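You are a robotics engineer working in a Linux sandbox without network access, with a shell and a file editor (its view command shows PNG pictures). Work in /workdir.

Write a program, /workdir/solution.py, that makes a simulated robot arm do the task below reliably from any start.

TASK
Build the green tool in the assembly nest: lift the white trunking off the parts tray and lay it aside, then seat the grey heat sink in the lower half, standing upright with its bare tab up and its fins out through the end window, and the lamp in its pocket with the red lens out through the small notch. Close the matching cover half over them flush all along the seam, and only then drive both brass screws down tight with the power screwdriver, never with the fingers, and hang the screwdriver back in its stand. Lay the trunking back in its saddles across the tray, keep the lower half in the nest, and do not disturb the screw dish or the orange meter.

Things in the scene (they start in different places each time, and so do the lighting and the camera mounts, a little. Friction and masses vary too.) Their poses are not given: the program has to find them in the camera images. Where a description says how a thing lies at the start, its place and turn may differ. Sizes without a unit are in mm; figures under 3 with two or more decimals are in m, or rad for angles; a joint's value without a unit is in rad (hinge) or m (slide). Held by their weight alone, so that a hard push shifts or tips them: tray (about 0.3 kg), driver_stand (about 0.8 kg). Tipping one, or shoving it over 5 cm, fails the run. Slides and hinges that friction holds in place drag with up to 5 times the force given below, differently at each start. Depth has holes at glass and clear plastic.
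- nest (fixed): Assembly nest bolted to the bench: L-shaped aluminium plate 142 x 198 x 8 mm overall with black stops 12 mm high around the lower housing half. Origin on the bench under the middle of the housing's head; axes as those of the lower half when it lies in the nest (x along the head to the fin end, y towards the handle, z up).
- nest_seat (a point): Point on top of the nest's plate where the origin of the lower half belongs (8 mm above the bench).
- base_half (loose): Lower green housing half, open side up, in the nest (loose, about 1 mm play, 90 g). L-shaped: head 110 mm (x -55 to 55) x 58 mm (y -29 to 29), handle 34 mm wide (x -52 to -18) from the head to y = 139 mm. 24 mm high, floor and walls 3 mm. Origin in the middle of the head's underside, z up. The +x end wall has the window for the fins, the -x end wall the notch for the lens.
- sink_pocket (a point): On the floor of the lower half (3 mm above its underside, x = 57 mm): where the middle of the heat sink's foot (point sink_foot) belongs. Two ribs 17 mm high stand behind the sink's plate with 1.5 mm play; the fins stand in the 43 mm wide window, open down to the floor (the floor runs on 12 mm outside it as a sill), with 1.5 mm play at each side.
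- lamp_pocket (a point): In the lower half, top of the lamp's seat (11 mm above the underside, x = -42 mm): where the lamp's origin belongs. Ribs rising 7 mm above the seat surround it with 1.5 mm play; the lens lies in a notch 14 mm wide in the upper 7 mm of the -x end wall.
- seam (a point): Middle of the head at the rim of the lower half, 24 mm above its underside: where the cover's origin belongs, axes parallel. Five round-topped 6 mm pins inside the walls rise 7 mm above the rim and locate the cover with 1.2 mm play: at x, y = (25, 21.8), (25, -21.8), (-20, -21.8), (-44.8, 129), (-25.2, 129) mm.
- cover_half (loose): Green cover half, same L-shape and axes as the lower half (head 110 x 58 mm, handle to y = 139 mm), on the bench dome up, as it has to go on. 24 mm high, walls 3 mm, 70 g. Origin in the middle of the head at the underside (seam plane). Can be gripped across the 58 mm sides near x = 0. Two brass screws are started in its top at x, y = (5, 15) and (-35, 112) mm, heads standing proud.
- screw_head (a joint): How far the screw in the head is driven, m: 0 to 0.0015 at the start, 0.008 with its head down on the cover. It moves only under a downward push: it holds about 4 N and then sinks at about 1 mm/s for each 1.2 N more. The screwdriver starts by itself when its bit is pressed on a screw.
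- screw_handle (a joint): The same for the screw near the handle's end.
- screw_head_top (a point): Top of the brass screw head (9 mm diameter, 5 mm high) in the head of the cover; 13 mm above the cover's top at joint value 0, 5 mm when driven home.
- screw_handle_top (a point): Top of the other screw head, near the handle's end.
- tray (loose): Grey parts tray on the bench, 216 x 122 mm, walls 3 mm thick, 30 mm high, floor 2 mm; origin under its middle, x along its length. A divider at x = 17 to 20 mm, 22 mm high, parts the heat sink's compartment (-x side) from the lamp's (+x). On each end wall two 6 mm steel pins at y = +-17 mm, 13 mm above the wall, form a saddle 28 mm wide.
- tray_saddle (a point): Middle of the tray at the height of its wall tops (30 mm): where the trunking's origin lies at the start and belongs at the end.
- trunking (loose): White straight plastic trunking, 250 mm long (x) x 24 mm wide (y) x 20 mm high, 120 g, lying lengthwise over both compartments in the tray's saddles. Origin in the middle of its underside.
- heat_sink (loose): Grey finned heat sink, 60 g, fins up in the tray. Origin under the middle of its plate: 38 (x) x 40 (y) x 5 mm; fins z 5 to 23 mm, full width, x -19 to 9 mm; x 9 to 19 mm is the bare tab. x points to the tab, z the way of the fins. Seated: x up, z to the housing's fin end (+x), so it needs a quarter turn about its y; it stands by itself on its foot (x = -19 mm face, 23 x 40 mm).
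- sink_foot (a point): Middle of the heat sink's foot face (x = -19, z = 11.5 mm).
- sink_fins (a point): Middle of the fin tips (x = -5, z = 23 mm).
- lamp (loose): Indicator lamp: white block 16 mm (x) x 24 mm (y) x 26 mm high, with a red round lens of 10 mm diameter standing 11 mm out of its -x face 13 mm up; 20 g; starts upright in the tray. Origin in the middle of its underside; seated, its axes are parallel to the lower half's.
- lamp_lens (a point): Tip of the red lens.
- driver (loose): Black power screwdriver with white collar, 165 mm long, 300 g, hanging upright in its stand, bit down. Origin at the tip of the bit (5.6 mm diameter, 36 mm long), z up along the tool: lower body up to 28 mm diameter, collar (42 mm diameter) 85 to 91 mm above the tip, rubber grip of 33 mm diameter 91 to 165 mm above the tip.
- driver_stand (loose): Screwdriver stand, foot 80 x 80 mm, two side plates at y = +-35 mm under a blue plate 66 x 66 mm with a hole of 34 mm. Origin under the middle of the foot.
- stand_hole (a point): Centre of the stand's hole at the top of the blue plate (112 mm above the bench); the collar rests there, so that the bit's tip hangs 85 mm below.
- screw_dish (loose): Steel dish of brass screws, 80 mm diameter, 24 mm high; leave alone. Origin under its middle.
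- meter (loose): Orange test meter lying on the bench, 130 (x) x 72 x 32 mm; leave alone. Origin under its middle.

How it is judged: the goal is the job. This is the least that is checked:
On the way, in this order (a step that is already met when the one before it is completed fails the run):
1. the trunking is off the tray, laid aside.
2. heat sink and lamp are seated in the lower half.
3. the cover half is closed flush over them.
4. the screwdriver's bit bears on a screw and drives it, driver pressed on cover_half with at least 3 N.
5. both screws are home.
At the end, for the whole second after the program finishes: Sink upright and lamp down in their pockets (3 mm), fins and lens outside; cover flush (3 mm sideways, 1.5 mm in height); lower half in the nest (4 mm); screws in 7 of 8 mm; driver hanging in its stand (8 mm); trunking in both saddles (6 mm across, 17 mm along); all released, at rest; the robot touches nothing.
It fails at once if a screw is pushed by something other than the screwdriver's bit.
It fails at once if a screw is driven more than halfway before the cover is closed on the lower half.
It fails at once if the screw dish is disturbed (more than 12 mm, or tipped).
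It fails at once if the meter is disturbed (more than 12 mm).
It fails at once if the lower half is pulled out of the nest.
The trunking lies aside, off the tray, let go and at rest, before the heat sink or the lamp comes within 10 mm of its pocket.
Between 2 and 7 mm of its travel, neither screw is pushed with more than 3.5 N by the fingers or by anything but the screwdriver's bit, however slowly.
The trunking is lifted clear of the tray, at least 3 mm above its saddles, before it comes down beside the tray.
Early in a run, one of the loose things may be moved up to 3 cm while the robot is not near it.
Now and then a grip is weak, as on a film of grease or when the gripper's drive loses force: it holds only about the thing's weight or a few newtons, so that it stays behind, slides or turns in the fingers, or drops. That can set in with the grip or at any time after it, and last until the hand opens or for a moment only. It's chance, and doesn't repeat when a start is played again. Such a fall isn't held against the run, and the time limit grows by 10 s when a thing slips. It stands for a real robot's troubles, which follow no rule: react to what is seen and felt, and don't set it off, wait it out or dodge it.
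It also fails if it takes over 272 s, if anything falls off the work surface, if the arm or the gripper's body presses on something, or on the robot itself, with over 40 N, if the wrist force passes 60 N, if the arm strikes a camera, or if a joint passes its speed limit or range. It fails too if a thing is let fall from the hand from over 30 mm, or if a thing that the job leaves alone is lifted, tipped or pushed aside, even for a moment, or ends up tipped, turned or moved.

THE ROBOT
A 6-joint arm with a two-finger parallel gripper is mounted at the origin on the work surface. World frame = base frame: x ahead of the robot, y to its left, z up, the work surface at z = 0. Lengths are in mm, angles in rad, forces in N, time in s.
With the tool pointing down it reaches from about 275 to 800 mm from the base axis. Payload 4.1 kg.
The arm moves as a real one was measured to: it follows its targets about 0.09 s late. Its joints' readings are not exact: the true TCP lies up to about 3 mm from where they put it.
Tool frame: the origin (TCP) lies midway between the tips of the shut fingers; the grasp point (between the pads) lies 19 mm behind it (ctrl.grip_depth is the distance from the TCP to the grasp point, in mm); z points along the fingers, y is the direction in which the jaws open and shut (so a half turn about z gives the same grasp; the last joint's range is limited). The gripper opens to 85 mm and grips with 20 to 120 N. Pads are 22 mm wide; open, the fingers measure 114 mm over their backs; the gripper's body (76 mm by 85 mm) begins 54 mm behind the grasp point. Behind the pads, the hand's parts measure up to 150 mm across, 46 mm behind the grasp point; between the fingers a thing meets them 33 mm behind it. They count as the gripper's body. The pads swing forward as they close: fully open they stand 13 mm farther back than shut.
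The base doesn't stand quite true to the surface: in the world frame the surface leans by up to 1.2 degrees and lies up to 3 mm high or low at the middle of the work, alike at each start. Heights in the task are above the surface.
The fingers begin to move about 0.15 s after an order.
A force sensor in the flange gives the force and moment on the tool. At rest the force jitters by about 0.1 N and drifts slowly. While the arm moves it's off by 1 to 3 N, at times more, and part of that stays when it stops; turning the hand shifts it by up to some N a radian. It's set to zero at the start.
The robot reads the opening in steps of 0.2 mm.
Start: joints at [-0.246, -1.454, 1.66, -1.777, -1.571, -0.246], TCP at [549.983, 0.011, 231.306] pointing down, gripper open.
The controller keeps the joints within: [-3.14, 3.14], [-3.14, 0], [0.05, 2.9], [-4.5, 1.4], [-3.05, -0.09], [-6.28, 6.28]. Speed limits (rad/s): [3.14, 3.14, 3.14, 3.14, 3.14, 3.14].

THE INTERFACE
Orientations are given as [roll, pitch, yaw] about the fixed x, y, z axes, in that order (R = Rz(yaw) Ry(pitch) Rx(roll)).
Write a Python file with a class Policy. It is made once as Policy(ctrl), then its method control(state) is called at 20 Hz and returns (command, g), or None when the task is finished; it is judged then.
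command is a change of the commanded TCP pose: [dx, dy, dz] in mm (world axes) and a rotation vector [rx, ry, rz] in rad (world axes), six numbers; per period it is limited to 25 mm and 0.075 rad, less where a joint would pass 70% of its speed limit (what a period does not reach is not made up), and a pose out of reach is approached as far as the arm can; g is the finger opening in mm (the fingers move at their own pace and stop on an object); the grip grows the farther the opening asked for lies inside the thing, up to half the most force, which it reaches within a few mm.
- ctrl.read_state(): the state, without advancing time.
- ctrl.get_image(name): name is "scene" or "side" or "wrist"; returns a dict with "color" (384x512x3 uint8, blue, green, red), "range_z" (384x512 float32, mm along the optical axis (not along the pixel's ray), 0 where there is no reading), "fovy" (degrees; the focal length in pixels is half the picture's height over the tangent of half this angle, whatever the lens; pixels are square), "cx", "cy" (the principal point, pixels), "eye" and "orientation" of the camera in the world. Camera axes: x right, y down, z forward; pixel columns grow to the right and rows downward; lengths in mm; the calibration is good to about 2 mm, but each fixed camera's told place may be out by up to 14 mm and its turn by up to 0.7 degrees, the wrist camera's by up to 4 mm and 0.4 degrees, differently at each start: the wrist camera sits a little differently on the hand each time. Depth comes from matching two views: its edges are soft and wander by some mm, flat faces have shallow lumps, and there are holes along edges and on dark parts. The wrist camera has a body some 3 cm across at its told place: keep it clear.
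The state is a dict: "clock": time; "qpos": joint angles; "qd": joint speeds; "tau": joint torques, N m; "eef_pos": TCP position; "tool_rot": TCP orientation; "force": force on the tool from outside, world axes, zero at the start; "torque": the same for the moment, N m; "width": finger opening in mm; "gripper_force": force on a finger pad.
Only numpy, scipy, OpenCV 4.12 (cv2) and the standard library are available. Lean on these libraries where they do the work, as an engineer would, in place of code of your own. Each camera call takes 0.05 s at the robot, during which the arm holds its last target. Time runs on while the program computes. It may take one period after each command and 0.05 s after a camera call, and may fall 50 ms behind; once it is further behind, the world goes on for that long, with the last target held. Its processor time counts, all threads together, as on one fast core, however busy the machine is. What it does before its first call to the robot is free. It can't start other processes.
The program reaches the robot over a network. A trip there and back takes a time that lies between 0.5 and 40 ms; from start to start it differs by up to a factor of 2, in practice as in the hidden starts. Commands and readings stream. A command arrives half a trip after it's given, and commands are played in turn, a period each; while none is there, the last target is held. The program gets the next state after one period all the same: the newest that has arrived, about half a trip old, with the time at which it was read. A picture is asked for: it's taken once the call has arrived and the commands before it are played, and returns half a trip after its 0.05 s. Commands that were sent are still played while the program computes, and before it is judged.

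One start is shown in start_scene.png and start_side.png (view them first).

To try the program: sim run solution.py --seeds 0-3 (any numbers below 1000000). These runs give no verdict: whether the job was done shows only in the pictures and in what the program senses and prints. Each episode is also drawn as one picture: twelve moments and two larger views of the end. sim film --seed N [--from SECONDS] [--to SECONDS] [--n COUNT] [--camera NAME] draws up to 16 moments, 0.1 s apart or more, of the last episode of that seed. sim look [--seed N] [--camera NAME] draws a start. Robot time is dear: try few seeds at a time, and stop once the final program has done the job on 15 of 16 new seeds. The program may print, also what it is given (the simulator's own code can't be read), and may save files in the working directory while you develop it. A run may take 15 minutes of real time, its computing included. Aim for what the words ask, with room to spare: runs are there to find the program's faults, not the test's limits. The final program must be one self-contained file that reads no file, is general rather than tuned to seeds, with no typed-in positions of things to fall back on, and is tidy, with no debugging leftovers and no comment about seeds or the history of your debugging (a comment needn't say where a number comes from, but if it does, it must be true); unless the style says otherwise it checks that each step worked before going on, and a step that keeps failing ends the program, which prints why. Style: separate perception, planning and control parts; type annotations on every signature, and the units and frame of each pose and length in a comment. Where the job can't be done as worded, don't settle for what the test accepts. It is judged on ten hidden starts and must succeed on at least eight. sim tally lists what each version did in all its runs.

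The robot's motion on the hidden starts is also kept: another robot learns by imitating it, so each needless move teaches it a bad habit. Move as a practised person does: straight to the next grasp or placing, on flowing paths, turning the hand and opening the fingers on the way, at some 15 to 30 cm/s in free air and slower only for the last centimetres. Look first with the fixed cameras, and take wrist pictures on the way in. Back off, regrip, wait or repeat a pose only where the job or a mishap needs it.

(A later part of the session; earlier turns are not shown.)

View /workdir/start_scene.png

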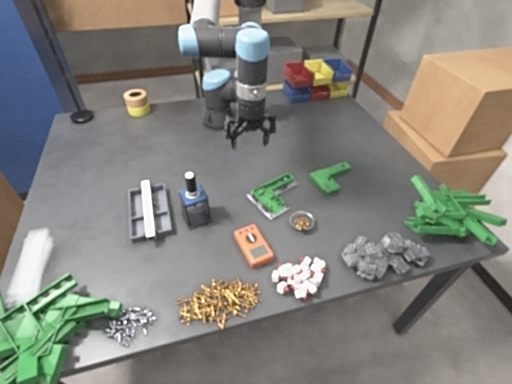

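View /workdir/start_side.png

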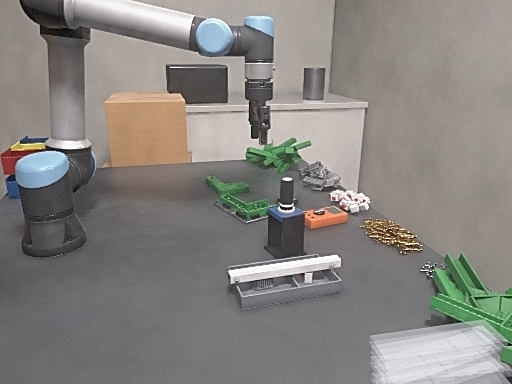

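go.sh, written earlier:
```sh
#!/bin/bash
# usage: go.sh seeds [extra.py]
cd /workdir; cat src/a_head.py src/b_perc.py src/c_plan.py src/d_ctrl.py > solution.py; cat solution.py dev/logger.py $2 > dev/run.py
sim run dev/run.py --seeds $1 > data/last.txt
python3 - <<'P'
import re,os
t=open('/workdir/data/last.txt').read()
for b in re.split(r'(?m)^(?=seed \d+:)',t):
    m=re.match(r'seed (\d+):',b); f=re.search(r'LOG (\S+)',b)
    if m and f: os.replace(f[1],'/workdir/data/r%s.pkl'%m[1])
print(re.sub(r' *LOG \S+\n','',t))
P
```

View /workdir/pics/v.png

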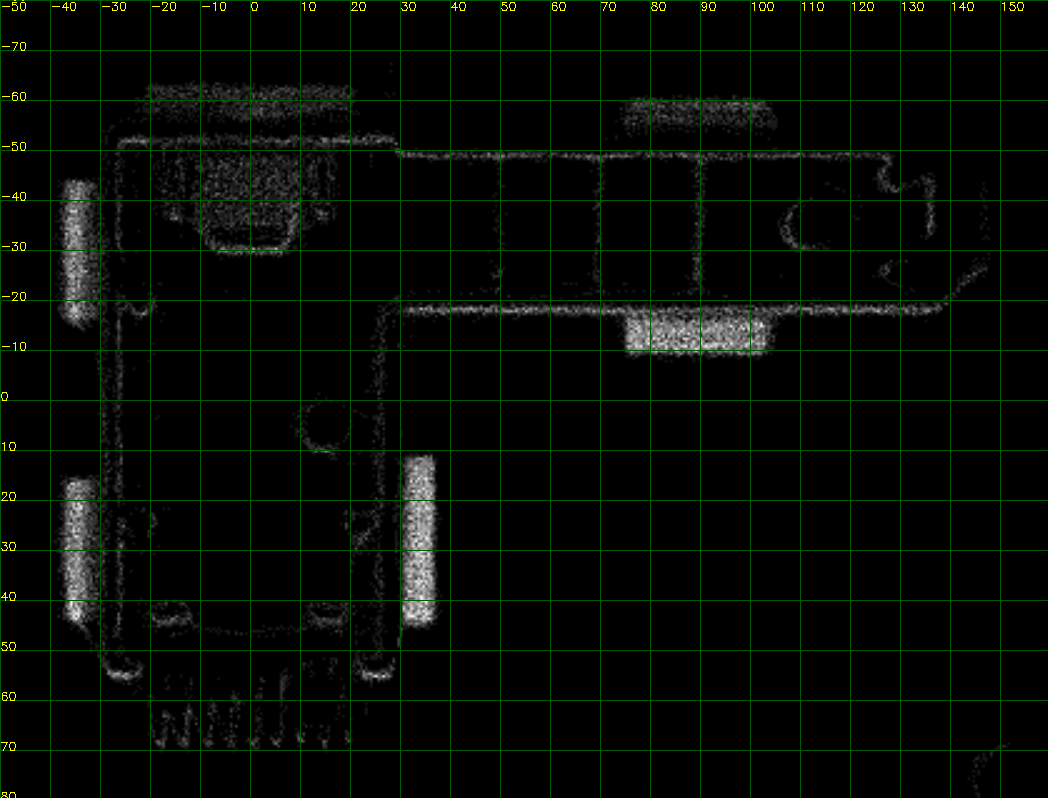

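```bash
cd /workdir && wc -l src/*.py && cat src/a_head.py && cat src/b_perc.py
```

```bash
cd /workdir && cat src/c_plan.py
```

```bash
cd /workdir && sed -n 1,420p src/d_ctrl.py
```

```bash
cd /workdir && sed -n 421,900p src/d_ctrl.py
```

```bash
cd /workdir && cat dev/go.sh dev/logger.py dev/inject.py dev/lib.py dev/ed.py; sim tally
```

```text
  241 src/a_head.py
  525 src/b_perc.py
  316 src/c_plan.py
  766 src/d_ctrl.py
 1848 total
"""Builds the green tool in its assembly nest.

Parts of this file: geometry and part models, perception, planning, control.

Units: mm, rad, N, s. A pose is a 4x4 matrix. Unless a comment says otherwise, poses and
points are in the bench frame: the world frame, tilted and shifted so that the bench is z = 0.
"""
from __future__ import annotations

import itertools
from collections import deque
from collections.abc import Callable, Generator, Iterable, Sequence
from dataclasses import dataclass
from functools import cache
from typing import Any

import cv2
import numpy as np
from scipy.spatial import ConvexHull, cKDTree
from scipy.spatial.transform import Rotation, Slerp

cv2.setNumThreads(1)

Array = np.ndarray
Pose = np.ndarray
Steps = Generator[None, None, Any]  # a routine that yields once per control period


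class Mishap(Exception):
    """A step did not work; the message says why."""


class Slip(Mishap):
    """The hand has lost what it carried."""


# ======================================================================================
# Geometry and part models
# ======================================================================================

def pose(x: float = 0, y: float = 0, z: float = 0,
         roll: float = 0, pitch: float = 0, yaw: float = 0) -> Pose:
    """Pose from a position (mm) and fixed-axis angles (rad), in the caller's frame."""
    return rigid(Rotation.from_euler("xyz", [roll, pitch, yaw]), [x, y, z])


def rigid(turn: Rotation, shift: Sequence[float] | Array) -> Pose:
    """Pose from a rotation and a position (mm), in the caller's frame."""
    out = np.eye(4)
    out[:3, :3], out[:3, 3] = turn.as_matrix(), shift
    return out


def inv(a: Pose) -> Pose:
    return np.linalg.inv(a)


def apply(a: Pose, points: Array) -> Array:
    """Points (mm) given in frame a, expressed in a's parent frame."""
    return points @ a[:3, :3].T.astype(points.dtype) + a[:3, 3].astype(points.dtype)


def moved(a: Pose, shift: Sequence[float] | Array) -> Pose:
    """Pose a, shifted (mm) along its parent's axes."""
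    out = a.copy()
    out[:3, 3] += shift
    return out


def raised(a: Pose, height: float) -> Pose:
    """Pose a, lifted by height (mm)."""
    return moved(a, [0, 0, height])


def turn_between(a: Pose, b: Pose) -> Array:
    """Rotation vector (rad, parent's axes) that takes a's axes to b's."""
    return Rotation.from_matrix(b[:3, :3] @ a[:3, :3].T).as_rotvec()


def angle_between(a: Pose, b: Pose) -> float:
    """Angle (rad) between two orientations."""
    return float(np.linalg.norm(turn_between(a, b)))


def heading(a: Pose) -> float:
    """Direction (rad) of a's x axis about the vertical."""
    return float(np.arctan2(a[1, 0], a[0, 0]))


def distance(a: Pose, b: Pose) -> float:
    """Distance (mm) between two poses' origins."""
    return float(np.linalg.norm((a - b)[:3, 3]))


def levelled(a: Pose) -> Pose:
    """Pose a, tilted the short way until its steepest axis is vertical."""
    axis = a[:3, np.argmax(np.abs(a[2, :3]))]
    tilt = Rotation.align_vectors([[0, 0, np.sign(axis[2])]], [axis])[0]
    return rigid(tilt * Rotation.from_matrix(a[:3, :3]), a[:3, 3])


def blend(a: Pose, b: Pose, shares: Array) -> Array:
    """Poses on the straight way from a (share 0) to b (share 1)."""
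    out = np.tile(np.eye(4), (len(shares), 1, 1))
    out[:, :3, :3] = Rotation.from_rotvec(np.outer(shares, turn_between(a, b))).as_matrix() @ a[:3, :3]
    out[:, :3, 3] = a[:3, 3] + np.outer(shares, b[:3, 3] - a[:3, 3])
    return out


# A solid is (x0, y0, z0, x1, y1, z1, axis), mm in its part's frame: a box if axis is BOX,
# else the cylinder along that axis which fills the box.
Solid = tuple[float, ...]
Shape = tuple[Solid, ...]
BOX = -1
CORNERS = np.array(list(itertools.product((0, 3), (1, 4), (2, 5))))


def box(x0: float, x1: float, y0: float, y1: float, z0: float, z1: float, axis: int = BOX) -> Solid:
    """Solid between these limits (mm, part frame)."""
    return tuple(map(float, (min(x0, x1), min(y0, y1), z0, max(x0, x1), max(y0, y1), z1, axis)))


def post(x: float, y: float, diameter: float, z0: float, z1: float) -> Solid:
    """Upright cylinder (mm, part frame)."""
    r = diameter / 2
    return box(x - r, x + r, y - r, y + r, z0, z1, axis=2)


def shifted(shape: Shape, z: float) -> Shape:
    """The shape, z (mm) higher in its frame."""
    return tuple((s[0], s[1], s[2] + z, s[3], s[4], s[5] + z, s[6]) for s in shape)


@cache
def skin(shape: Shape, spacing: float) -> Array:
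    """Points (mm, part frame) on a shape's surface, at most spacing (mm) apart."""
    clouds = []
    for solid in shape:
        low, high = np.array(solid[:3]), np.array(solid[3:6])
        lines = [np.linspace(-1, 1, int(np.ceil(size / spacing)) + 1) for size in high - low]
        unit = np.concatenate([
            np.stack(np.meshgrid(*lines[:k], [-1, 1], *lines[k + 1:]), -1).reshape(-1, 3) for k in range(3)])
        if solid[6] != BOX:
            across = [k for k in range(3) if k != solid[6]]
            unit[:, across] /= np.maximum(np.linalg.norm(unit[:, across], axis=1, keepdims=True), 1)
        clouds.append((low + high) / 2 + unit * (high - low) / 2)
    return np.concatenate(clouds).astype(np.float32)


@cache
def creases(shape: Shape) -> tuple[Array, Array]:
    """Points (mm, part frame) along the outer edges of a shape's boxes, and the edges' directions."""
    solids = np.array(shape)
    spacing = np.ptp(solids[:, :6].reshape(-1, 3), axis=0).max() / 50 + 1
    points, axes = [np.zeros((0, 3))], [np.zeros(0, int)]
    for solid, k, i, j in itertools.product(solids[solids[:, 6] == BOX], range(3), (0, 3), (0, 3)):
        line = np.zeros((int((solid[k + 3] - solid[k]) / spacing), 3))
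        line[:, k] = np.linspace(solid[k], solid[k + 3], len(line) + 2)[1:-1]
        line[:, (k + 1) % 3], line[:, (k + 2) % 3] = solid[(k + 1) % 3 + i], solid[(k + 2) % 3 + j]
        points.append(line)
        axes.append(np.full(len(line), k))
    points, axes = np.concatenate(points), np.concatenate(axes)
    probes = (points[:, None] + 0.2 * np.array(list(itertools.product((-1, 1), repeat=3))))[:, :, None]
    filled = np.all((probes > solids[:, :3]) & (probes < solids[:, 3:6]), 3).any(2).sum(1)
    return points[filled == 2], np.eye(3)[axes[filled == 2]]


SIDES = (1, -1)
NEST_SEAT = 8.0                        # mm, lower half's underside above the bench
SEAM = pose(z=24)                      # cover in the lower half's frame
SINK_SEAT = pose(45.5, 0, 22, pitch=-np.pi / 2, roll=np.pi)  # heat sink in the lower half's frame
LAMP_SEAT = pose(-42, 0, 11)           # lamp in the lower half's frame
SADDLE = pose(z=30)                    # trunking in the tray's frame
HANGER = pose(z=27)                    # screwdriver in the stand's frame
SCREWS = ((5.0, 15.0), (-35.0, 112.0))  # mm, x and y in the cover's frame
SCREW_PROUD, SCREW_HOME = 37.0, 29.0   # mm, top of a screw head in the cover's frame

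SHAPES: dict[str, Shape] = {
    "lower half": (
        box(-55, 55, -29, 29, 0, 3), box(55, 67, -21.5, 21.5, 0, 3), box(-52, -18, 29, 139, 0, 3),
        box(-55, 55, -29, -26, 0, 24), box(-21, 55, 26, 29, 0, 24), box(-55, -49, 26, 29, 0, 24),
        box(-52, -49, 29, 139, 0, 24), box(-21, -18, 29, 139, 0, 24), box(-52, -18, 136, 139, 0, 24),
        box(-55, -52, -7, 7, 0, 17), box(-50, -34, -12, 12, 0, 11), box(-32.5, -29.5, -8, 8, 0, 18),
        *(box(52, 55, 21.5 * s, 29 * s, 0, 24) for s in SIDES),
        *(box(-55, -52, 7 * s, 29 * s, 0, 24) for s in SIDES),
        *(box(41, 44, 12 * s, 20 * s, 0, 20) for s in SIDES),
        *(box(-48, -36, 13.5 * s, 16.5 * s, 0, 18) for s in SIDES),
        *(post(x, y, 10, 0, 23) for x, y in SCREWS),
        *(post(x, y, 6, 0, 30) for x, y in
          ((25, 21.8), (25, -21.8), (-20, -21.8), (-44.8, 129), (-25.2, 129)))),
    "nest": (box(-69, 73, -43, 43, 0, 8), box(-69, -3, 43, 155, 0, 8)),
    "cover": (box(-55, 55, -29, 29, 0, 24), box(-52, -18, 29, 139, 0, 24),
              *(post(x, y, 9, 31, 36.5) for x, y in SCREWS)),
    "tray": (
        box(-108, 108, -61, 61, 0, 2), box(17, 20, -61, 61, 0, 22),
        *(box(-108, 108, 58 * s, 61 * s, 0, 30) for s in SIDES),
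        *(box(105 * s, 108 * s, -61, 61, 0, 30) for s in SIDES),
        *(post(106.5 * s, 17 * t, 6, 30, 43) for s in SIDES for t in SIDES)),
    "trunking": (box(-125, 125, -12, 12, 0, 20),),
    "heat sink": (box(-19, 19, -20, 20, 0, 5),
                  *(box(-19, 9, y - 1, y + 1, 5, 23) for y in np.linspace(-19, 19, 9))),
    "lamp": (box(-8, 8, -12, 12, 0, 26), box(-16, -8, -4.8, 4.8, 8.2, 17.8, axis=0),
             box(-18.6, -16, -3.2, 3.2, 9.8, 16.2, axis=0)),
    "screwdriver": (post(0, 0, 5.6, 0, 36), post(0, 0, 18, 36, 50), post(0, 0, 27, 50, 85),
                    post(0, 0, 41, 85, 91), post(0, 0, 31.6, 91, 165), post(0, 0, 34, 100, 104)),
    "stand": (
        box(-40, 40, -40, 40, 0, 4),
        *(box(-33, 33, 33 * s, 37 * s, 0, 112) for s in SIDES),
        *(box(-33, 33, 15 * s, 33 * s, 106, 112) for s in SIDES),
        *(box(15 * s, 33 * s, -15, 15, 106, 112) for s in SIDES)),
}
SHAPES["stand and screwdriver"] = SHAPES["stand"] + shifted(SHAPES["screwdriver"], HANGER[2, 3])
SHAPES["tray and trunking"] = SHAPES["tray"] + shifted(SHAPES["trunking"], SADDLE[2, 3])


def pad_setback(opening: float) -> float:
    """How far (mm) the finger tips stand behind the TCP at this opening (mm)."""
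    return 57.2 - float(np.sqrt(57.5 ** 2 - (opening / 2 - 5.7) ** 2))


def pads(opening: float) -> Shape:
    """The two finger pads (mm, tool frame) at this opening (mm)."""
    tip = -pad_setback(opening)
    return tuple(box(-11, 11, s * opening / 2, s * (opening / 2 + 7.5), tip - 37.5, tip) for s in SIDES)


def fingers(opening: float) -> Shape:
    """The pads with their backs (mm, tool frame) at this opening (mm)."""
    tip = -pad_setback(opening)
    return pads(opening) + tuple(
        box(-9, 9, s * opening / 2, s * (opening / 2 + 14.5), tip - 45, tip - 6) for s in SIDES)


def hand_body(opening: float) -> Shape:
    """Links, gripper body, wrist and camera (mm, tool frame) at this opening (mm)."""
    tip = -pad_setback(opening)
    inner, outer, driver = opening / 2 + 14, opening / 2 + 32, 64 + opening / 12
    return (box(-19.5, 19.5, -inner, inner, -80, tip - 45), box(-14, 14, -outer, outer, -95, tip - 45),
            box(-14, 14, -driver, driver, -125, -85), box(-38, 38, -43, 43, -175, -73),
            post(0, 0, 90, -280, -175), box(38, 87, -40, -4, -160, -124))


# ======================================================================================
# Perception
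# ======================================================================================

WORK_RING = (270.0, 800.0)  # mm from the base axis: where the job's things can be
FLAT = (0, 1, 2, 5)         # free coordinates of a fit (x, y, z, turns about x, y, z)
FREE = (0, 1, 2, 3, 4, 5)
DITHER = np.random.default_rng(0).uniform(-0.5, 0.5, (2, 384, 512)).astype(np.float32)  # pixels


class View:
    """One colour and depth picture, and the pose of the camera that took it."""

    def __init__(self, image: dict[str, Any], eye: Pose) -> None:
        depth = image["range_z"]  # mm along the optical axis
        self.eye = eye
        self.colour = image["color"]
        self.focal = depth.shape[0] / 2 / float(np.tan(np.radians(image["fovy"]) / 2))  # pixels
        self.centre = np.array([image["cx"], image["cy"]])                              # pixels
        rows, columns = np.indices(depth.shape, dtype=np.float32)
        self.ray_x = (columns - float(image["cx"])) / self.focal
        self.ray_y = (rows - float(image["cy"])) / self.focal

        # Fill narrow holes from the nearest reading, and make the steps at tall edges sharp.
        gap, nearest = cv2.distanceTransformWithLabels(
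            (depth <= 0).astype(np.uint8), cv2.DIST_L2, 3, labelType=cv2.DIST_LABEL_PIXEL)
        filled = depth[depth > 0][nearest - 1]
        window = np.ones((7, 7), np.uint8)
        near, far = cv2.erode(filled, window), cv2.dilate(filled, window)
        snapped = np.where(2 * filled < near + far, np.minimum(filled, near + 6), np.maximum(filled, far - 6))
        self.depth = np.where(far - near > 30, snapped, filled)
        self.known = gap < 3.5
        self.nearest = cv2.erode(self.depth, np.ones((5, 5), np.uint8))
        step = cv2.morphologyEx(filled, cv2.MORPH_GRADIENT, np.ones((3, 3), np.uint8))
        self.solid = (depth > 0) & (step < 0.05 * filled)  # not smeared across an edge
        self.measured = filled

    def points(self, stride: int = 1) -> tuple[Array, Array]:
        """The trustworthy pixels as points (mm) and their colours."""
        every = np.s_[::stride, ::stride]
        keep = self.solid[every]
        z = self.measured[every][keep]
        local = np.stack([self.ray_x[every][keep] * z, self.ray_y[every][keep] * z, z], -1)
        return apply(self.eye, local), self.colour[every][keep]

    def pixels(self, points: Array) -> Array:
        """Column and row at which points (mm) appear."""
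        local = apply(inv(self.eye), points)
        return local[..., :2] / np.maximum(local[..., 2:], 20) * self.focal + self.centre

    def shows(self, points: Array) -> Array:
        """Which points (mm) lie inside the picture."""
        pixels = self.pixels(points)
        return np.all((pixels >= 0) & (pixels < np.array(self.depth.shape[::-1]) - 1), -1)

    def bench(self) -> Pose:
        """The bench's plane as this picture shows it."""
        return bench_under(self.points(5)[0], (4, 2.5, 1.5, 1.5))


def told_eye(image: dict[str, Any]) -> Pose:
    """The camera's pose (world frame) as the robot tells it."""
    return pose(*image["eye"], *image["orientation"])


def is_green(colours: Array) -> Array:
    blue, green, red = np.moveaxis(colours.astype(np.int16), -1, 0)
    return green > 1.12 * np.maximum(blue, red) + 4


def bench_under(points: Array, bands: Sequence[float] = (20, 10, 6, 4, 2.5, 2.5)) -> Pose:
    """Pose of the bench's plane in the frame of the points (mm), fitted within narrowing bands (mm)."""
    radius = np.hypot(points[:, 0], points[:, 1])
    points = points[(np.abs(points[:, 2]) < 50) & (radius > WORK_RING[0]) & (radius < WORK_RING[1])]
    if len(points) < 100:
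        raise Mishap("the bench is not in the picture")
    terms = np.c_[points[:, :2], np.ones(len(points))]
    plane = np.array([0, 0, np.percentile(points[:, 2], 25)])
    for band in bands:
        on = np.abs(terms @ plane - points[:, 2]) < band
        plane = np.linalg.lstsq(terms[on], points[on, 2], rcond=None)[0]
    return pose(z=plane[2], roll=np.arctan(plane[1]), pitch=-np.arctan(plane[0]))


def render(view: View, shape: Shape, at: Pose, window: tuple[slice, slice]) -> Array:
    """Depth (mm) that a window of the view would show of a shape; infinite beside it."""
    eye = (inv(at) @ view.eye).astype(np.float32)
< truncated lines 335-498 >
...at, tolerance: float = 4.5) -> tuple[Pose, float]:
    """Best place and turn on the bench for a shape lying as in rest, and its score (at most 1).

    Looks within radius (mm) of near (mm) in a height map of the points (mm), whose cell
    and height tolerance are in mm.
    """
    places, heights = stencil(shape, rest, cell)
    tall = np.flatnonzero(heights >= np.percentile(heights, 75))
    anchor = tall[np.argmin(np.linalg.norm(places[tall], axis=1))]
    lead = float(np.linalg.norm(places[anchor]))
    half = int((radius + 2 * lead + np.linalg.norm(places, axis=1).max()) / cell) + 3
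    corner = near[:2] - (half + 0.5) * cell
    top = height_map(points, corner, (2 * half + 1,) * 2, cell)
    window = np.ones((2, 2), np.uint8)
    high = cv2.dilate(top, window) + tolerance
    low = cv2.erode(np.where(np.isinf(top), np.inf, top), window) - tolerance

    cells = np.argwhere((low < heights[anchor]) & (heights[anchor] < high))
    cells = cells[np.linalg.norm(cells - half, axis=1) * cell < radius + lead]
    if len(cells) == 0:
        return pose(near[0], near[1]) @ rest, 0.0
    cells = cells[::1 + len(cells) * len(yaws) // 20000]
    starts = cells @ [top.shape[1], 1]
    scores, origins = [], []
    for yaw in yaws:
        turn = np.array([[np.cos(yaw), np.sin(yaw)], [-np.sin(yaw), np.cos(yaw)]])
        index = starts[:, None] + np.round((places - places[anchor]) @ turn / cell).astype(int) @ [top.shape[1], 1]
        above, below = high.take(index), low.take(index)
        origins.append(corner + cells * cell - places[anchor] @ turn)
        votes = 2 * ((below < heights) & (heights < above)).sum(1) - np.isfinite(above).sum(1)
        scores.append(np.where(np.linalg.norm(origins[-1] - near[:2], axis=1) < radius, votes, 0))
    scores, origins = np.array(scores) / len(heights), np.array(origins)

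    best = np.unravel_index(np.argmax(scores), scores.shape)
    turns = np.broadcast_to(np.angle(np.exp(1j * (yaws - yaws[best[0]])))[:, None], scores.shape)
    peak = ((scores >= scores[best] - 0.04) & (np.abs(turns) < 0.4)
            & (np.linalg.norm(origins - origins[best], axis=2) < 4 * cell))
    return pose(*origins[peak].mean(0), yaw=yaws[best[0]] + turns[peak].mean()) @ rest, float(scores[best])


def mount_correction(image: dict[str, Any], tool: Pose, opening: float) -> Pose:
    """The wrist camera's true pose in its told frame, from the look of the open pads.

    tool is the TCP's pose in the world frame, opening is in mm.
    """
    told = inv(tool) @ told_eye(image)  # tool frame
    view = View(image, told)
    fit = refine(view, pads(opening), np.eye(4), (0, 1, 5), blurs=(9, 9, 6) + COARSE_TO_FINE, crisp=False)
    if fit.match < 0.55:
        raise Mishap("the wrist camera does not see the finger pads")

    # Follow the middle of each pad's narrow face outwards to where it ends.
    along = np.arange(-12, 12, 0.1)  # mm from where the tip should be
    ends = []
    for side, across in itertools.product(SIDES, np.linspace(2, 5, 7)):
        line = np.stack(np.broadcast_arrays(11.0, side * (opening / 2 + across), along - pad_setback(opening)), 1)
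        line = apply(fit.pose, line)
        column, row = np.round(view.pixels(line)).astype(int).T
        on_pad = view.depth[row, column] < apply(inv(told), line)[:, 2] + 30
        ends.append(along[0] + 0.1 * on_pad.sum())
    seen_to_true = pose(y=0.45, z=3.1)  # tool frame; the real pads' rounded corners look shorter and off centre
    return inv(told) @ inv(fit.pose @ pose(z=float(np.mean(ends))) @ seen_to_true) @ told


def fixed_view(image: dict[str, Any]) -> View:
    """A fixed camera's picture, with its pose corrected by the bench's plane."""
    view = View(image, told_eye(image))
    view.eye = inv(bench_under(view.points(3)[0])) @ view.eye
    return view


def find_stand(view: View, near: Array, radius: float) -> Fit:
    """The stand with the screwdriver, the tallest thing within radius (mm) of near (mm)."""
    points, _ = view.points()
    reach = np.hypot(points[:, 0], points[:, 1])
    tall = points[(points[:, 2] > 135) & (points[:, 2] < 180) & (reach > WORK_RING[0]) & (reach < WORK_RING[1])
                  & (np.linalg.norm(points[:, :2] - near[:2], axis=1) < radius), :2]
    if len(tall) < 10:
        return Fit(np.eye(4), 0.0, 0.0)
    front = np.median(tall, axis=0)
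    spot = front + 13 * (front - view.eye[:2, 3]) / np.linalg.norm(front - view.eye[:2, 3])
    fits = [refine(view, SHAPES["stand and screwdriver"], pose(*spot, yaw=yaw), floor=0, blurs=FINE)
            for yaw in np.arange(4) * np.pi / 4]
    return refine(view, SHAPES["stand and screwdriver"], max(fits, key=lambda fit: fit.match).pose, floor=0)


def only(points: Array, keep: Array) -> Array:
    """The points (mm), with all but those to keep laid flat on the bench."""
    return np.c_[points[:, :2], np.where(keep, points[:, 2], 0)].astype(np.float32)


def within(points: Array, shape: Shape, at: Pose, margin: float) -> Array:
    """Which points (mm) lie within margin (mm) of the boxes around a shape's solids."""
    solids = np.array(shape, np.float32)
    local = apply(inv(at), points)
    close = np.flatnonzero(np.all((local > solids[:, :3].min(0) - margin) & (local < solids[:, 3:6].max(0) + margin), 1))
    x, y, z = local[close].T
    out = np.zeros(len(points), bool)
    for x0, y0, z0, x1, y1, z1 in solids[:, :6] + np.repeat([-margin, margin], 3):
        out[close[(x > x0) & (x < x1) & (y > y0) & (y < y1) & (z > z0) & (z < z1)]] = True
    return out


def all_round(step: float) -> Array:
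    """Turns (rad) about the vertical, step (rad) apart."""
    return np.linspace(-np.pi, np.pi, round(2 * np.pi / step), endpoint=False)


def survey(views: Sequence[View]) -> tuple[dict[str, Pose], Array]:
    """Rough poses of the job's large things from the fixed cameras, and points (mm) on all else.

    The other views are shifted to agree with the first on where the stand is.
    """
    middle, reach = np.array([np.mean(WORK_RING), 0.0]), 560.0  # mm
    stands = [find_stand(view, middle, reach) for view in views]
    if stands[0].match < 0.5:
        raise Mishap("no screwdriver is seen in its stand")
    spot = stands[0].pose[:2, 3]
    clouds = []
    for view, stand in zip(views, stands):
        if np.linalg.norm(spot - stand.pose[:2, 3]) < 60:
            view.eye = moved(view.eye, [*(spot - stand.pose[:2, 3]), 0])
            clouds.append(view.points())
    points, colours = (np.concatenate(column) for column in zip(*clouds))
    radius = np.hypot(points[:, 0], points[:, 1])
    keep = (points[:, 2] > -30) & (points[:, 2] < 130) & (points[:, 0] > 0) & (radius < 1000)
    points, radius, green = points[keep], radius[keep], is_green(colours[keep])
    at_work = (radius > WORK_RING[0]) & (radius < WORK_RING[1]) & (np.linalg.norm(points[:, :2] - spot, axis=1) > 55)
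    found = {"stand": stands[0].pose, "screwdriver": stands[0].pose @ HANGER}

    found["trunking"], score = search(only(points, at_work), SHAPES["trunking"], SADDLE, middle, reach,
                                      all_round(0.05)[:63], 6, 8)
    if score < 0.4:
        raise Mishap("no trunking is seen on the tray")
    found["tray"] = found["trunking"] @ inv(SADDLE)

    # Both halves have the same green outline; the cover is the one with a level top.
    slab = SHAPES["cover"][:2]
    halves, level = [], []
    left = green & at_work & (points[:, 2] < 45)
    for _ in range(2):
        flat = np.c_[points[:, :2], np.where(left, 24, 0)].astype(np.float32)
        half, score = search(flat, slab, np.eye(4), middle, reach, all_round(0.08), 6)
        if score < 0.35:
            raise Mishap("the two green housing halves are not both seen")
        core = (box(-43, 43, -17, 17, -20, 60), box(-42, -28, 17, 127, -20, 60))
        level.append(np.mean(np.abs(points[left & within(points, core, half, 0), 2] - 24) < 4))
        left &= ~within(points, slab, half, 22)
        halves.append(half)
    found["nest"], found["cover"] = (halves[k] for k in np.argsort(level))
    found["lower half"] = raised(found["nest"], NEST_SEAT)

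    other = (points[:, 2] > 12) & (np.linalg.norm(points[:, :2] - spot, axis=1) > 75)
    for name in ("tray", "trunking", "lower half", "nest", "cover"):
        other &= ~within(points, SHAPES[name], found[name], 26)
    clutter = points[other]
    _, cell, counts = np.unique(np.floor(clutter / 15), axis=0, return_inverse=True, return_counts=True)
    return found, clutter[counts[cell] >= 4]


def locate(view: View, points: Array, name: str, guess: Pose, radius: float = 45.0, spread: float = 0.3,
           floor: float | None = 0.0) -> Fit:
    """Find a part within radius (mm) and spread (rad, about the vertical) of a guess.

    points (mm) are those of the view among which to look; floor is as in refine.
    """
    shape = SHAPES[name]
    size = float(np.abs(np.array(shape)[:, :6]).max())  # mm
    cell = 2.0 if size < 50 else 3.0
    step = min(1.5 * cell / size, 0.15)
    yaws = all_round(step) if spread >= np.pi else step * np.arange(-round(spread / step), round(spread / step) + 1)
    rough, _ = search(points, shape, moved(guess, [*-guess[:2, 3], 0]), guess[:3, 3], radius, yaws, cell)
    fit = refine(view, shape, rough, floor=floor)
    if not fit.good:
        fit = refine(view, shape, guess, floor=floor)
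    return fit if label_agrees(view, name, fit.pose) else Fit(fit.pose, 0.0, 0.0)


def label_agrees(view: View, name: str, at: Pose) -> bool:
    """The lamp's shape is the same upside down: check that only its top face shows the red label."""
    if name != "lamp":
        return True
    normals = np.array([[0, 0, 1], [0, 0, -1], [0, 1, 0], [0, -1, 0]], float)
    centres = apply(at, np.array([0, 0, 13]) + normals * [0, 12, 13])
    for centre, normal, labelled in zip(centres, normals @ at[:3, :3].T, (True, False, False, False)):
        sight = view.eye[:3, 3] - centre
        if view.shows(centre) and normal @ sight > 0.2 * np.linalg.norm(sight):
            column, row = np.round(view.pixels(centre)).astype(int)
            _, green, red = view.colour[row, column].astype(int)
            if abs(view.depth[row, column] - apply(inv(view.eye), centre)[2]) < 6 and (red > 1.15 * green + 6) != labelled:
                return False
    return True


def strangers(view: View, known: dict[str, Pose], tolerance: float, ceiling: float) -> list[Array]:
    """Clumps of points (mm) under ceiling (mm) that stand out from bench and known parts by tolerance (mm)."""
    eye = inv(view.bench()) @ view.eye
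    sinking = -(eye[2, 0] * view.ray_x + eye[2, 1] * view.ray_y + eye[2, 2])
    expected = (eye[2, 3] / np.maximum(sinking, 1e-3)).astype(np.float32)
    for name, at in known.items():
        expected = np.minimum(expected, render(view, SHAPES[name], at, np.s_[0:384:1, 0:512:1]))
    points = apply(view.eye, np.stack([view.ray_x, view.ray_y, np.ones_like(view.depth)], -1) * view.depth[..., None])
    odd = (view.depth < cv2.erode(expected, np.ones((5, 5), np.uint8)) - tolerance) & (points[..., 2] < ceiling)
    odd = cv2.morphologyEx((odd & view.known).astype(np.uint8), cv2.MORPH_OPEN, np.ones((3, 3), np.uint8))
    count, labels = cv2.connectedComponents(cv2.dilate(odd, np.ones((3, 3), np.uint8)))
    clumps = [points[(labels == k) & (odd > 0) & view.solid] for k in range(1, count)]
    return [clump for clump in clumps if len(clump) * (eye[2, 3] / view.focal) ** 2 > 150]


def identify(view: View, name: str, clump: Array) -> tuple[Pose, float]:
    """The pose, however tipped, in which a part best explains a clump of points (mm); its score (at most 1)."""
    shape = SHAPES[name]
    surface = skin(shape, 2)
    tree = cKDTree(surface)
    points = clump[::1 + len(clump) // 150].astype(float)
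    middle = points.mean(0)
    bearing = np.radians(cv2.minAreaRect(points[:, :2].astype(np.float32))[2])
    turns = np.concatenate([(Rotation.from_euler("z", bearing + yaw) * Rotation.create_group("O")).as_matrix()
                            for yaw in (0, np.pi / 4)])
    shifts = middle - [0, 0, 5] - turns @ surface.mean(0)
    for _ in range(20):  # iterated closest points, from all these starts at once
        gaps, nearest = tree.query((points - shifts[:, None]) @ turns)
        centres = surface[nearest].mean(1)
        u, _, vt = np.linalg.svd((points - middle).T @ (surface[nearest] - centres[:, None]))
        u[:, :, 2] *= np.linalg.det(u @ vt)[:, None]
        turns = u @ vt
        shifts = middle - (turns @ centres[..., None])[..., 0]

    best, most, tried = np.eye(4), 0.0, []
    for k in np.argsort(gaps.mean(1)):
        start = rigid(Rotation.from_matrix(turns[k]), shifts[k])
        if len(tried) == 20 or any(angle_between(start, t) < 0.2 and distance(start, t) < 5 for t in tried):
            continue
        tried.append(start)
        fit = refine(view, shape, start, FREE, blurs=(4,) + FINE)
        gap = tree.query(apply(inv(fit.pose), points))[0]
        score = fit.match * min(fit.seen + 0.3, 1) * float(np.mean(np.exp(-(gap / 3) ** 2)))
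        if score > most and apply(fit.pose, surface)[:, 2].min() > -7 and label_agrees(view, name, fit.pose):
            best, most = fit.pose, score
    return best, most


def upright_bar(at: Pose) -> Pose:
    """The trunking's outline is the same upside down: of the two poses, the one with its top up."""
    return at if at[2, 2] > 0 else at @ pose(z=20, roll=np.pi)


def fit_in_hand(view: View, name: str, tool: Pose, grip: Pose) -> Pose | None:
    """A held part's pose in the tool frame, given the TCP's pose and the grip expected; None if unseen.

    The pads leave it three freedoms: to slide along them either way, and to turn between them.
    """
    shape = SHAPES[name]
    fit = refine(view, shape, tool @ grip, (0, 2, 4), tool)
    if not fit.good or fit.seen < 0.6:
        starts = [tool @ pose(z=slide - 8, pitch=pitch) @ pose(z=8) @ grip
                  for pitch in np.arange(-5, 6) * 0.3 for slide in (0, 10, 22)]
        fit = max((refine(view, shape, start, (0, 2, 4), tool) for start in starts),
                  key=lambda fit: fit.match * min(fit.seen + 0.3, 1))
    elif name == "lamp" and angle_between(fit.pose, tool @ grip) < 0.06:  # too small to show so slight a turn
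        fit = refine(view, shape, tool @ grip, (0, 2), tool)
    return inv(tool) @ fit.pose if fit.good else None


def screw_travel_left(view: View, cover: Pose, screw: int) -> float:
    """How far (mm) a screw's head stands above its home; nan if it is hidden."""
    points = apply(inv(cover), view.points()[0])
    off_axis = np.linalg.norm(points[:, :2] - SCREWS[screw], axis=1)
    head = points[(off_axis < 3) & (points[:, 2] > 20) & (points[:, 2] < 42), 2]
    top = points[(off_axis > 8) & (off_axis < 13) & (np.abs(points[:, 2] - 24) < 3), 2]
    if len(head) < 8 or len(top) < 30:
        return np.nan
    return float(np.percentile(head, 60) - np.median(top) - (SCREW_HOME - 24))
```

```text

# ======================================================================================
# Planning
# ======================================================================================

DOWN = pose(roll=np.pi)  # the tool pointing down
FLIP = pose(yaw=np.pi)   # tool frame: the same grasp with the camera on the other side
TURN_ARM = 230.0         # mm of travel that count as much as a turn of one radian


def joints(tool: Pose, slack: float = 0.0) -> Array | None:
    """Joint angles (rad) for a TCP pose, or None unless it is in reach with slack (mm) to spare."""
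    upper_arm, forearm, shoulder, offset, wrist, hand = 425.0, 392.0, 163.0, 134.0, 100.0, 273.6  # mm
    centre = tool[:3, 3] - hand * tool[:3, 2]
    radius = float(np.hypot(*centre[:2]))
    if radius < 200 + slack:
        return None
    base = np.arctan2(centre[1], centre[0]) - np.arcsin(offset / radius)
    outward, across = np.array([np.cos(base), np.sin(base), 0]), np.array([-np.sin(base), np.cos(base), 0])
    link = np.cross(tool[:3, 2], across)
    if np.linalg.norm(link) < 0.4:
        return None
    link /= np.linalg.norm(link)
    r, h = (centre - wrist * link) @ outward, (centre - wrist * link)[2] - shoulder
    if r < 130 + slack or not 210 + slack < np.hypot(r, h) < 808 - slack or h + shoulder < 90 + slack:
        return None
    elbow = np.arccos((r * r + h * h - upper_arm ** 2 - forearm ** 2) / (2 * upper_arm * forearm))
    lift = -np.arctan2(h, r) - np.arctan2(forearm * np.sin(elbow), upper_arm + forearm * np.cos(elbow))
    first = -np.pi / 2 - np.arctan2(link[2], link @ outward) - lift - elbow
    last = np.arctan2(np.cross(link, tool[:3, 0]) @ tool[:3, 2], link @ tool[:3, 0])
    if not -4.35 < first < 1.25 or lift < -3.0:
        return None
    return np.array([base, lift, elbow, first, -np.arccos(tool[:3, 2] @ across), last])


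def wound(last_joint: float, poses: Iterable[Pose]) -> float:
    """The last joint's angle (rad) after turning the short way through the poses; inf if out of reach."""
    for tool in poses:
        angles = joints(tool, slack=25)
        if angles is None:
            return np.inf
        last_joint += float(np.angle(np.exp(1j * (angles[5] - last_joint))))
    return last_joint


def least_times(way: Array) -> Array:
    """The time (s) that each leg of a way through TCP poses needs for the joints to stay well within their speed."""
    angles = [joints(tool) for tool in way]
    return np.array([0.0 if a is None or b is None else np.abs(np.angle(np.exp(1j * (b - a)))).max() / 1.7
                     for a, b in itertools.pairwise(angles)])


class Terrain:
    """Height map of the obstacles around some places."""

    def __init__(self, obstacles: Array, places: Array, cell: float, ground: float = 0.0) -> None:
        """obstacles are points and places are x, y (mm); cell and the bench's height, ground, are in mm."""
        self.cell = cell
        self.corner = places.min(0) - 330
        size = ((np.ptp(places, axis=0) + 660) / cell).astype(int)
        self.top = np.maximum(height_map(obstacles, self.corner, size, cell), np.float32(ground))
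        self.grown: dict[float, Array] = {}

    def shortfall(self, tools: Array, body: Array, margin: float) -> Array:
        """How far (mm) each tool pose must rise for the body's points (mm, tool frame) to keep a margin (mm)."""
        if margin not in self.grown:
            disc = cv2.getStructuringElement(cv2.MORPH_ELLIPSE, (2 * round(margin / self.cell) + 1,) * 2)
            self.grown[margin] = cv2.dilate(self.top, disc) + margin
        x, y, z = np.moveaxis(tools[:, :3, :3] @ body.T + tools[:, :3, 3:], 1, 0)
        i = np.clip((x - self.corner[0]) / self.cell, 0, self.top.shape[0] - 1).astype(int)
        j = np.clip((y - self.corner[1]) / self.cell, 0, self.top.shape[1] - 1).astype(int)
        return (self.grown[margin][i, j] - z).max(1)

    def room(self, tool: Pose, shape: Shape, margins: Sequence[float]) -> float:
        """The largest of the rising margins (mm) that a shape (tool frame) keeps; 0 if none."""
        body = skin(shape, 8 if margins[-1] > 5 else 3)
        clear = itertools.takewhile(lambda m: self.shortfall(tool[None], body, m)[0] <= 0, margins)
        return max(clear, default=0.0)


def route(obstacles: Array, start: Pose, goal: Pose, body: Array, margin: float = 16.0) -> list[Pose]:
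    """TCP poses on a short arc from start to goal on which the body's points (mm, tool frame) clear all."""
    terrain = Terrain(obstacles, np.array([start[:2, 3], goal[:2, 3]]), 4.0)
    way = goal[:2, 3] - start[:2, 3]
    span = float(np.linalg.norm(way))
    sideways = np.array([-way[1], way[0]]) / max(span, 1)
    shares = np.linspace(0, 1, int(max(span, TURN_ARM * angle_between(start, goal)) / 20) + 5)
    hump = 4 * shares * (1 - shares)
    best, least = None, np.inf
    for bow in (0, 50, -50, 100, -100, 160, -160):  # mm to the side
        poses = blend(start, goal, shares)
        poses[:, :2, 3] += np.outer(bow * hump, sideways)
        lift = np.maximum(terrain.shortfall(poses, body, margin), 0)
        need = poses[:, 2, 3] + np.maximum(lift, np.maximum(np.r_[lift[1:], 0], np.r_[0, lift[:-1]]))
        roof = np.sort(ConvexHull(np.r_[np.c_[shares, need], [[0.5, -1e5]]]).vertices)[:-1]
        poses[:, 2, 3] = np.interp(shares, shares[roof], need[roof]) + min(0.05 * span, 20) * hump
        poses = [start, *poses, goal]
        length = np.linalg.norm(np.diff([p[:3, 3] for p in poses], axis=0), axis=1).sum()
        if length < least - 15 and all(joints(p) is not None for p in poses[2:]):
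            best, least = poses[1:], length
        if least < distance(start, goal) + 50:
            break
    if best is None:
        raise Mishap("there is no way to the next pose within the arm's reach")
    return best


@dataclass(frozen=True, eq=False)
class Grasp:
    tool: Pose        # TCP in the part's frame
    width: float      # mm, the part between the pads
    opening: float    # mm, on the way in
    cost: float = 0.0  # how much less it is liked, in rad of turning


def pinches(tips: Pose, width: float, play: float, cost: float = 0.0) -> list[Grasp]:
    """Both ways to grip a width (mm) with the finger tips at a pose in the part's frame.

    play (mm) is how much wider the fingers are on the way in.
    """
    tool = tips @ pose(z=pad_setback(width))
    return [Grasp(tool, width, width + play, cost), Grasp(tool @ FLIP, width, width + play, cost)]


def sink_grasps() -> list[Grasp]:
    """Across the fins, with the hand leaning out of the window and the pads just over the end wall."""
    grasps = []
    for lean in np.radians([0, 30, 37, 45, 52, 60]):
        x = max(50 + 11 * np.cos(lean), 56) if lean else 55  # mm, lower half's frame
        z = 24 + (3 - (x - 55) * np.sin(lean)) / np.cos(lean)
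        grasps += pinches(inv(SINK_SEAT) @ pose(x, 0, z, pitch=lean) @ DOWN, 40, 16,
                          abs(lean - np.pi / 4) if lean else 0)
    return grasps


def slanted_grasps(centre: Sequence[float], across: Pose, width: float, depths: Sequence[float]) -> list[Grasp]:
    """Grasps from all round a point (mm, part frame), with the jaws along the y axis of across.

    width (mm) is the part's there; the tips reach the depths (mm) past the point.
    """
    return [grasp for lean in all_round(np.pi / 12) for depth in depths
            for grasp in pinches(pose(*centre) @ across @ pose(pitch=lean) @ pose(z=depth), width, 12, 1 - 0.08 * depth)]


# Grasps with which a part can go to its seat.
GRASPS: dict[str, list[Grasp]] = {
    "trunking": pinches(pose(z=5) @ DOWN, 24, 24) + [g for x in (-30, 30) for g in pinches(pose(x, 0, 5) @ DOWN, 24, 12, 2)],
    "heat sink": sink_grasps(),
    "lamp": pinches(pose(3.5, 0, 11.5) @ DOWN, 24, 16) + pinches(pose(3.5, 0, 15) @ DOWN, 24, 7, 1),
    "cover": (pinches(pose(-3, 0, 6) @ DOWN, 58, 20)
              + [g for lean in (-0.35, 0.35) for g in pinches(pose(0, 0, 9, pitch=lean) @ DOWN, 58, 16, 1.5)]
              + pinches(pose(-35, 55, 6, yaw=np.pi / 2) @ DOWN, 34, 20, 2.5)),
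    "screwdriver": [g for yaw in all_round(np.pi / 12)[:12] for g in pinches(pose(z=117, yaw=yaw) @ DOWN, 33, 24)],
}

# From where the wrist camera sees a part on the way in: mm ahead (tool x) of the grasp, and back along the tool.
VIEWPOINTS = {"trunking": (30, 145), "heat sink": (0, 70), "lamp": (0, 70), "cover": (0, 115), "screwdriver": (0, 115)}

# For a part that has fallen awkwardly: more grasps, and the ways (bench frame) to stand it, best first.
ON_EDGE = pose(roll=np.pi / 2)
RESCUE_GRASPS: dict[str, list[Grasp]] = {
    "heat sink": (GRASPS["heat sink"] + slanted_grasps((-5, 0, 11.5), np.eye(4), 40, (-6, -1, 5))
                  + slanted_grasps((-5, 0, 11.5), ON_EDGE, 23, (-6, -1, 5))),
    "lamp": (slanted_grasps((0, 0, 13), np.eye(4), 24, (-7, -3, 2))
             + slanted_grasps((0, 0, 13), ON_EDGE, 26, (-7, -3, 2))),
    "screwdriver": slanted_grasps((0, 0, 133), np.eye(4), 33, (6, 11)),
}
RESTS: dict[str, list[Pose]] = {
    "trunking": [np.eye(4)],
    "cover": [np.eye(4)],
    "heat sink": [pose(pitch=-np.pi / 2), np.eye(4)],
    "lamp": [np.eye(4), pose(pitch=np.pi / 2), ON_EDGE, inv(ON_EDGE), DOWN],
}


@dataclass(frozen=True, eq=False)
class Choice:
    grasp: Grasp
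    target: Pose  # where the part is put with it
    cost: float   # rad of turning, or what counts as much


class GraspPlanner:
    """Chooses grasps that need little turning and leave the hand room."""

    def __init__(self, obstacles: Array, ground: float, tool: Pose, last_joint: float) -> None:
        """ground (mm) is the bench's height, tool the TCP's pose now, last_joint (rad) how far it is wound."""
        self.obstacles, self.ground, self.tool, self.last_joint = obstacles, ground, tool, last_joint
        self.terrains: dict[tuple[float, ...], Terrain] = {}

    def around(self, at: Pose) -> Terrain:
        place = tuple(at[:2, 3].round())
        if place not in self.terrains:
            self.terrains[place] = Terrain(self.obstacles, np.array([place]), 2.0, self.ground)
        return self.terrains[place]

    def choose(self, grasps: Sequence[Grasp], source: Pose, targets: Sequence[Pose],
               extra: Sequence[float] | None = None) -> Choice | None:
        """The best way to move a part from source to one of the targets, which may have extra costs."""
        tools = np.array([grasp.tool for grasp in grasps])
        picks, places = source @ tools, np.array(targets)[:, None] @ tools

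        def turning(a: Array, b: Array) -> Array:
            return np.arccos(np.clip(((a[..., :3, :3] * b[..., :3, :3]).sum((-1, -2)) - 1) / 2, -1, 1))

        def overhand(tools: Array) -> Array:
            return (tools[..., 2, 2] < -0.35) & (np.abs(tools[..., 2, 1]) < 0.7)

        costs = turning(self.tool, picks) + turning(picks, places) + [grasp.cost for grasp in grasps]
        costs = np.where(overhand(picks) & overhand(places), costs + np.reshape(extra or 0, (-1, 1)), np.inf)
        best, least = None, np.inf
        for t, g in zip(*np.unravel_index(np.argsort(costs, axis=None), costs.shape)):
            if costs[t, g] >= least:
                break
            cost = costs[t, g] + self.penalty(grasps[g], picks[g], places[t, g], source, targets[t])
            if cost < least:
                best, least = Choice(grasps[g], targets[t], cost), cost
        return best

    def penalty(self, grasp: Grasp, pick: Pose, place: Pose, source: Pose, target: Pose) -> float:
        """What winding the hand up, or little room for it, adds to a grasp's cost; inf if it cannot be done."""
        here = self.around(source)
        if (apply(place, skin(fingers(grasp.width), 3))[:, 2].min() < self.ground + 1
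                or not here.room(pick, fingers(grasp.opening) + pads(grasp.width), (1,))):
            return np.inf
        winding = abs(wound(self.last_joint, (pick @ pose(z=-80), pick, raised(place, 90), place)))
        if winding > 5.5:
            return np.inf
        room = min(here.room(pick, hand_body(grasp.opening), (2, 6, 12)),
                   self.around(target).room(place, hand_body(grasp.width + 8), (2, 6, 12)))
        return 0.6 * max(winding - 2, 0) + {0: np.inf, 2: 3.0, 6: 0.8, 12: 0.0}[room]

    def can_place(self, tool: Pose, width: float) -> bool:
        """Whether the hand can let go of a part of this width (mm) at a TCP pose."""
        terrain = self.around(tool)
        return bool(np.isfinite(wound(0, (raised(tool, 60), tool))) and terrain.room(tool, fingers(width + 8), (1,))
                    and terrain.room(tool, hand_body(width + 8), (2, 6)))

    def onward(self, grasps: Sequence[Grasp], source: Pose, seat: Pose) -> float:
        """The cost of taking a part on from source to its seat; large if no one grip can."""
        choice = self.choose(grasps, source, [seat])
        return choice.cost if choice else 20.0


def tipped_to(now: Pose, rest: Pose) -> Pose:
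    """Pose now, tipped the short way until the same side is up as in rest."""
    tilt = Rotation.align_vectors([[0, 0, 1]], [now[:3, :3] @ rest[2, :3]])[0]
    return rigid(tilt * Rotation.from_matrix(now[:3, :3]), now[:3, 3])


def resting(name: str, wanted: Pose, now: Pose, grip: Pose) -> Pose:
    """A way to stand a held part (pose now, grip in the tool frame) with the hand above it.

    It is the side up that wanted has if that can be, else the one that leans the hand least.
    """
    def lean(rest: Pose) -> float:
        return float(np.arccos(np.clip(-(rest @ inv(grip))[2, 2], -1, 1)))

    rests = [tipped_to(now, rest) for rest in RESTS[name]]
    rests.append(levelled(now))
    same = min(rests, key=lambda rest: angle_between(rest, wanted))
    return same if lean(same) < 1.1 else min(rests, key=lean)


def on_bench(shape: Shape, at: Pose, ground: float) -> Pose:
    """A shape's pose, raised or lowered until it touches the bench, whose height (mm) is ground."""
    return raised(at, ground - float(apply(at, skin(shape, 20))[:, 2].min()))


def free_spot(obstacles: Array, shape: Shape, now: Pose, bound_for: Pose, ground: float) -> Pose:
    """A pose on the bare bench (height ground, mm), turned like now, with room for a shape and the hand.

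    It lies as nearly as may be on the way from now to bound_for.
    """
    terrain = Terrain(obstacles, now[None, :2, 3], 5.0)
    gap, tall_gap = (  # mm to the nearest thing, and to the nearest tall one
        5.0 * cv2.distanceTransform((terrain.top < height).astype(np.uint8), cv2.DIST_L2, 3).clip(max=1000)
        for height in (6, 75))
    outline = skin(shape, 20) @ now[:3, :3].T
    shifts = np.stack(np.meshgrid(*[np.arange(-195, 196, 15)] * 2), -1).reshape(-1, 2)
    spots = now[:2, 3] + shifts

    def lookup(table: Array, places: Array) -> Array:
        index = np.clip((places - terrain.corner) / 5.0, 0, np.array(table.shape) - 1).astype(int)
        return table[index[..., 0], index[..., 1]]

    room = np.minimum(lookup(gap, spots[:, None] + outline[:, :2]).min(1), lookup(gap, spots) - 25)
    room = np.minimum(room, lookup(tall_gap, spots) - 90)
    radius = np.linalg.norm(spots, axis=1)
    cost = np.linalg.norm(shifts, axis=1) + np.linalg.norm(spots - bound_for[:2, 3], axis=1) - 8 * np.minimum(room, 45)
    cost[(room < 12) | (radius < 370) | (radius > 730) | (spots[:, 0] < 200)] = np.inf
    if np.isinf(cost.min()):
        raise Mishap("there is no free place on the bench")
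    return on_bench(shape, moved(now, [*shifts[np.argmin(cost)], 0]), ground)


@dataclass(frozen=True)
class Seat:
    """Where a part belongs, and how it goes in. Heights are in mm above the seated pose."""
    host: str
    pose: Pose                  # the part in the host's frame
    look: float                 # height of the last picture
    clear: float                # height down to which the part may still move sideways
    tight: tuple[float, float]  # heights between which it could catch on the host
    speed: float                # mm/s there
    play: tuple[float, ...]     # mm along the host's axes by which it may end up off its seat


SEATS = {
    "heat sink": Seat("lower half", SINK_SEAT, 55, 30, (23, 15), 11, (2.0, 2.2, 1.5)),
    "lamp": Seat("lower half", LAMP_SEAT, 60, 25, (9, 3), 11, (2.4, 2.4, 1.5)),
    "cover": Seat("lower half", SEAM, 100, 30, (19, 2), 13, (3.0, 3.0, 1.2)),
    "screwdriver": Seat("stand", HANGER, 115, 92, (52, 32), 30, (5.0, 5.0, 3.0)),
    "trunking": Seat("tray", SADDLE, 70, 25, (15, 9), 14, (10.0, 4.0, 2.5)),
}
```

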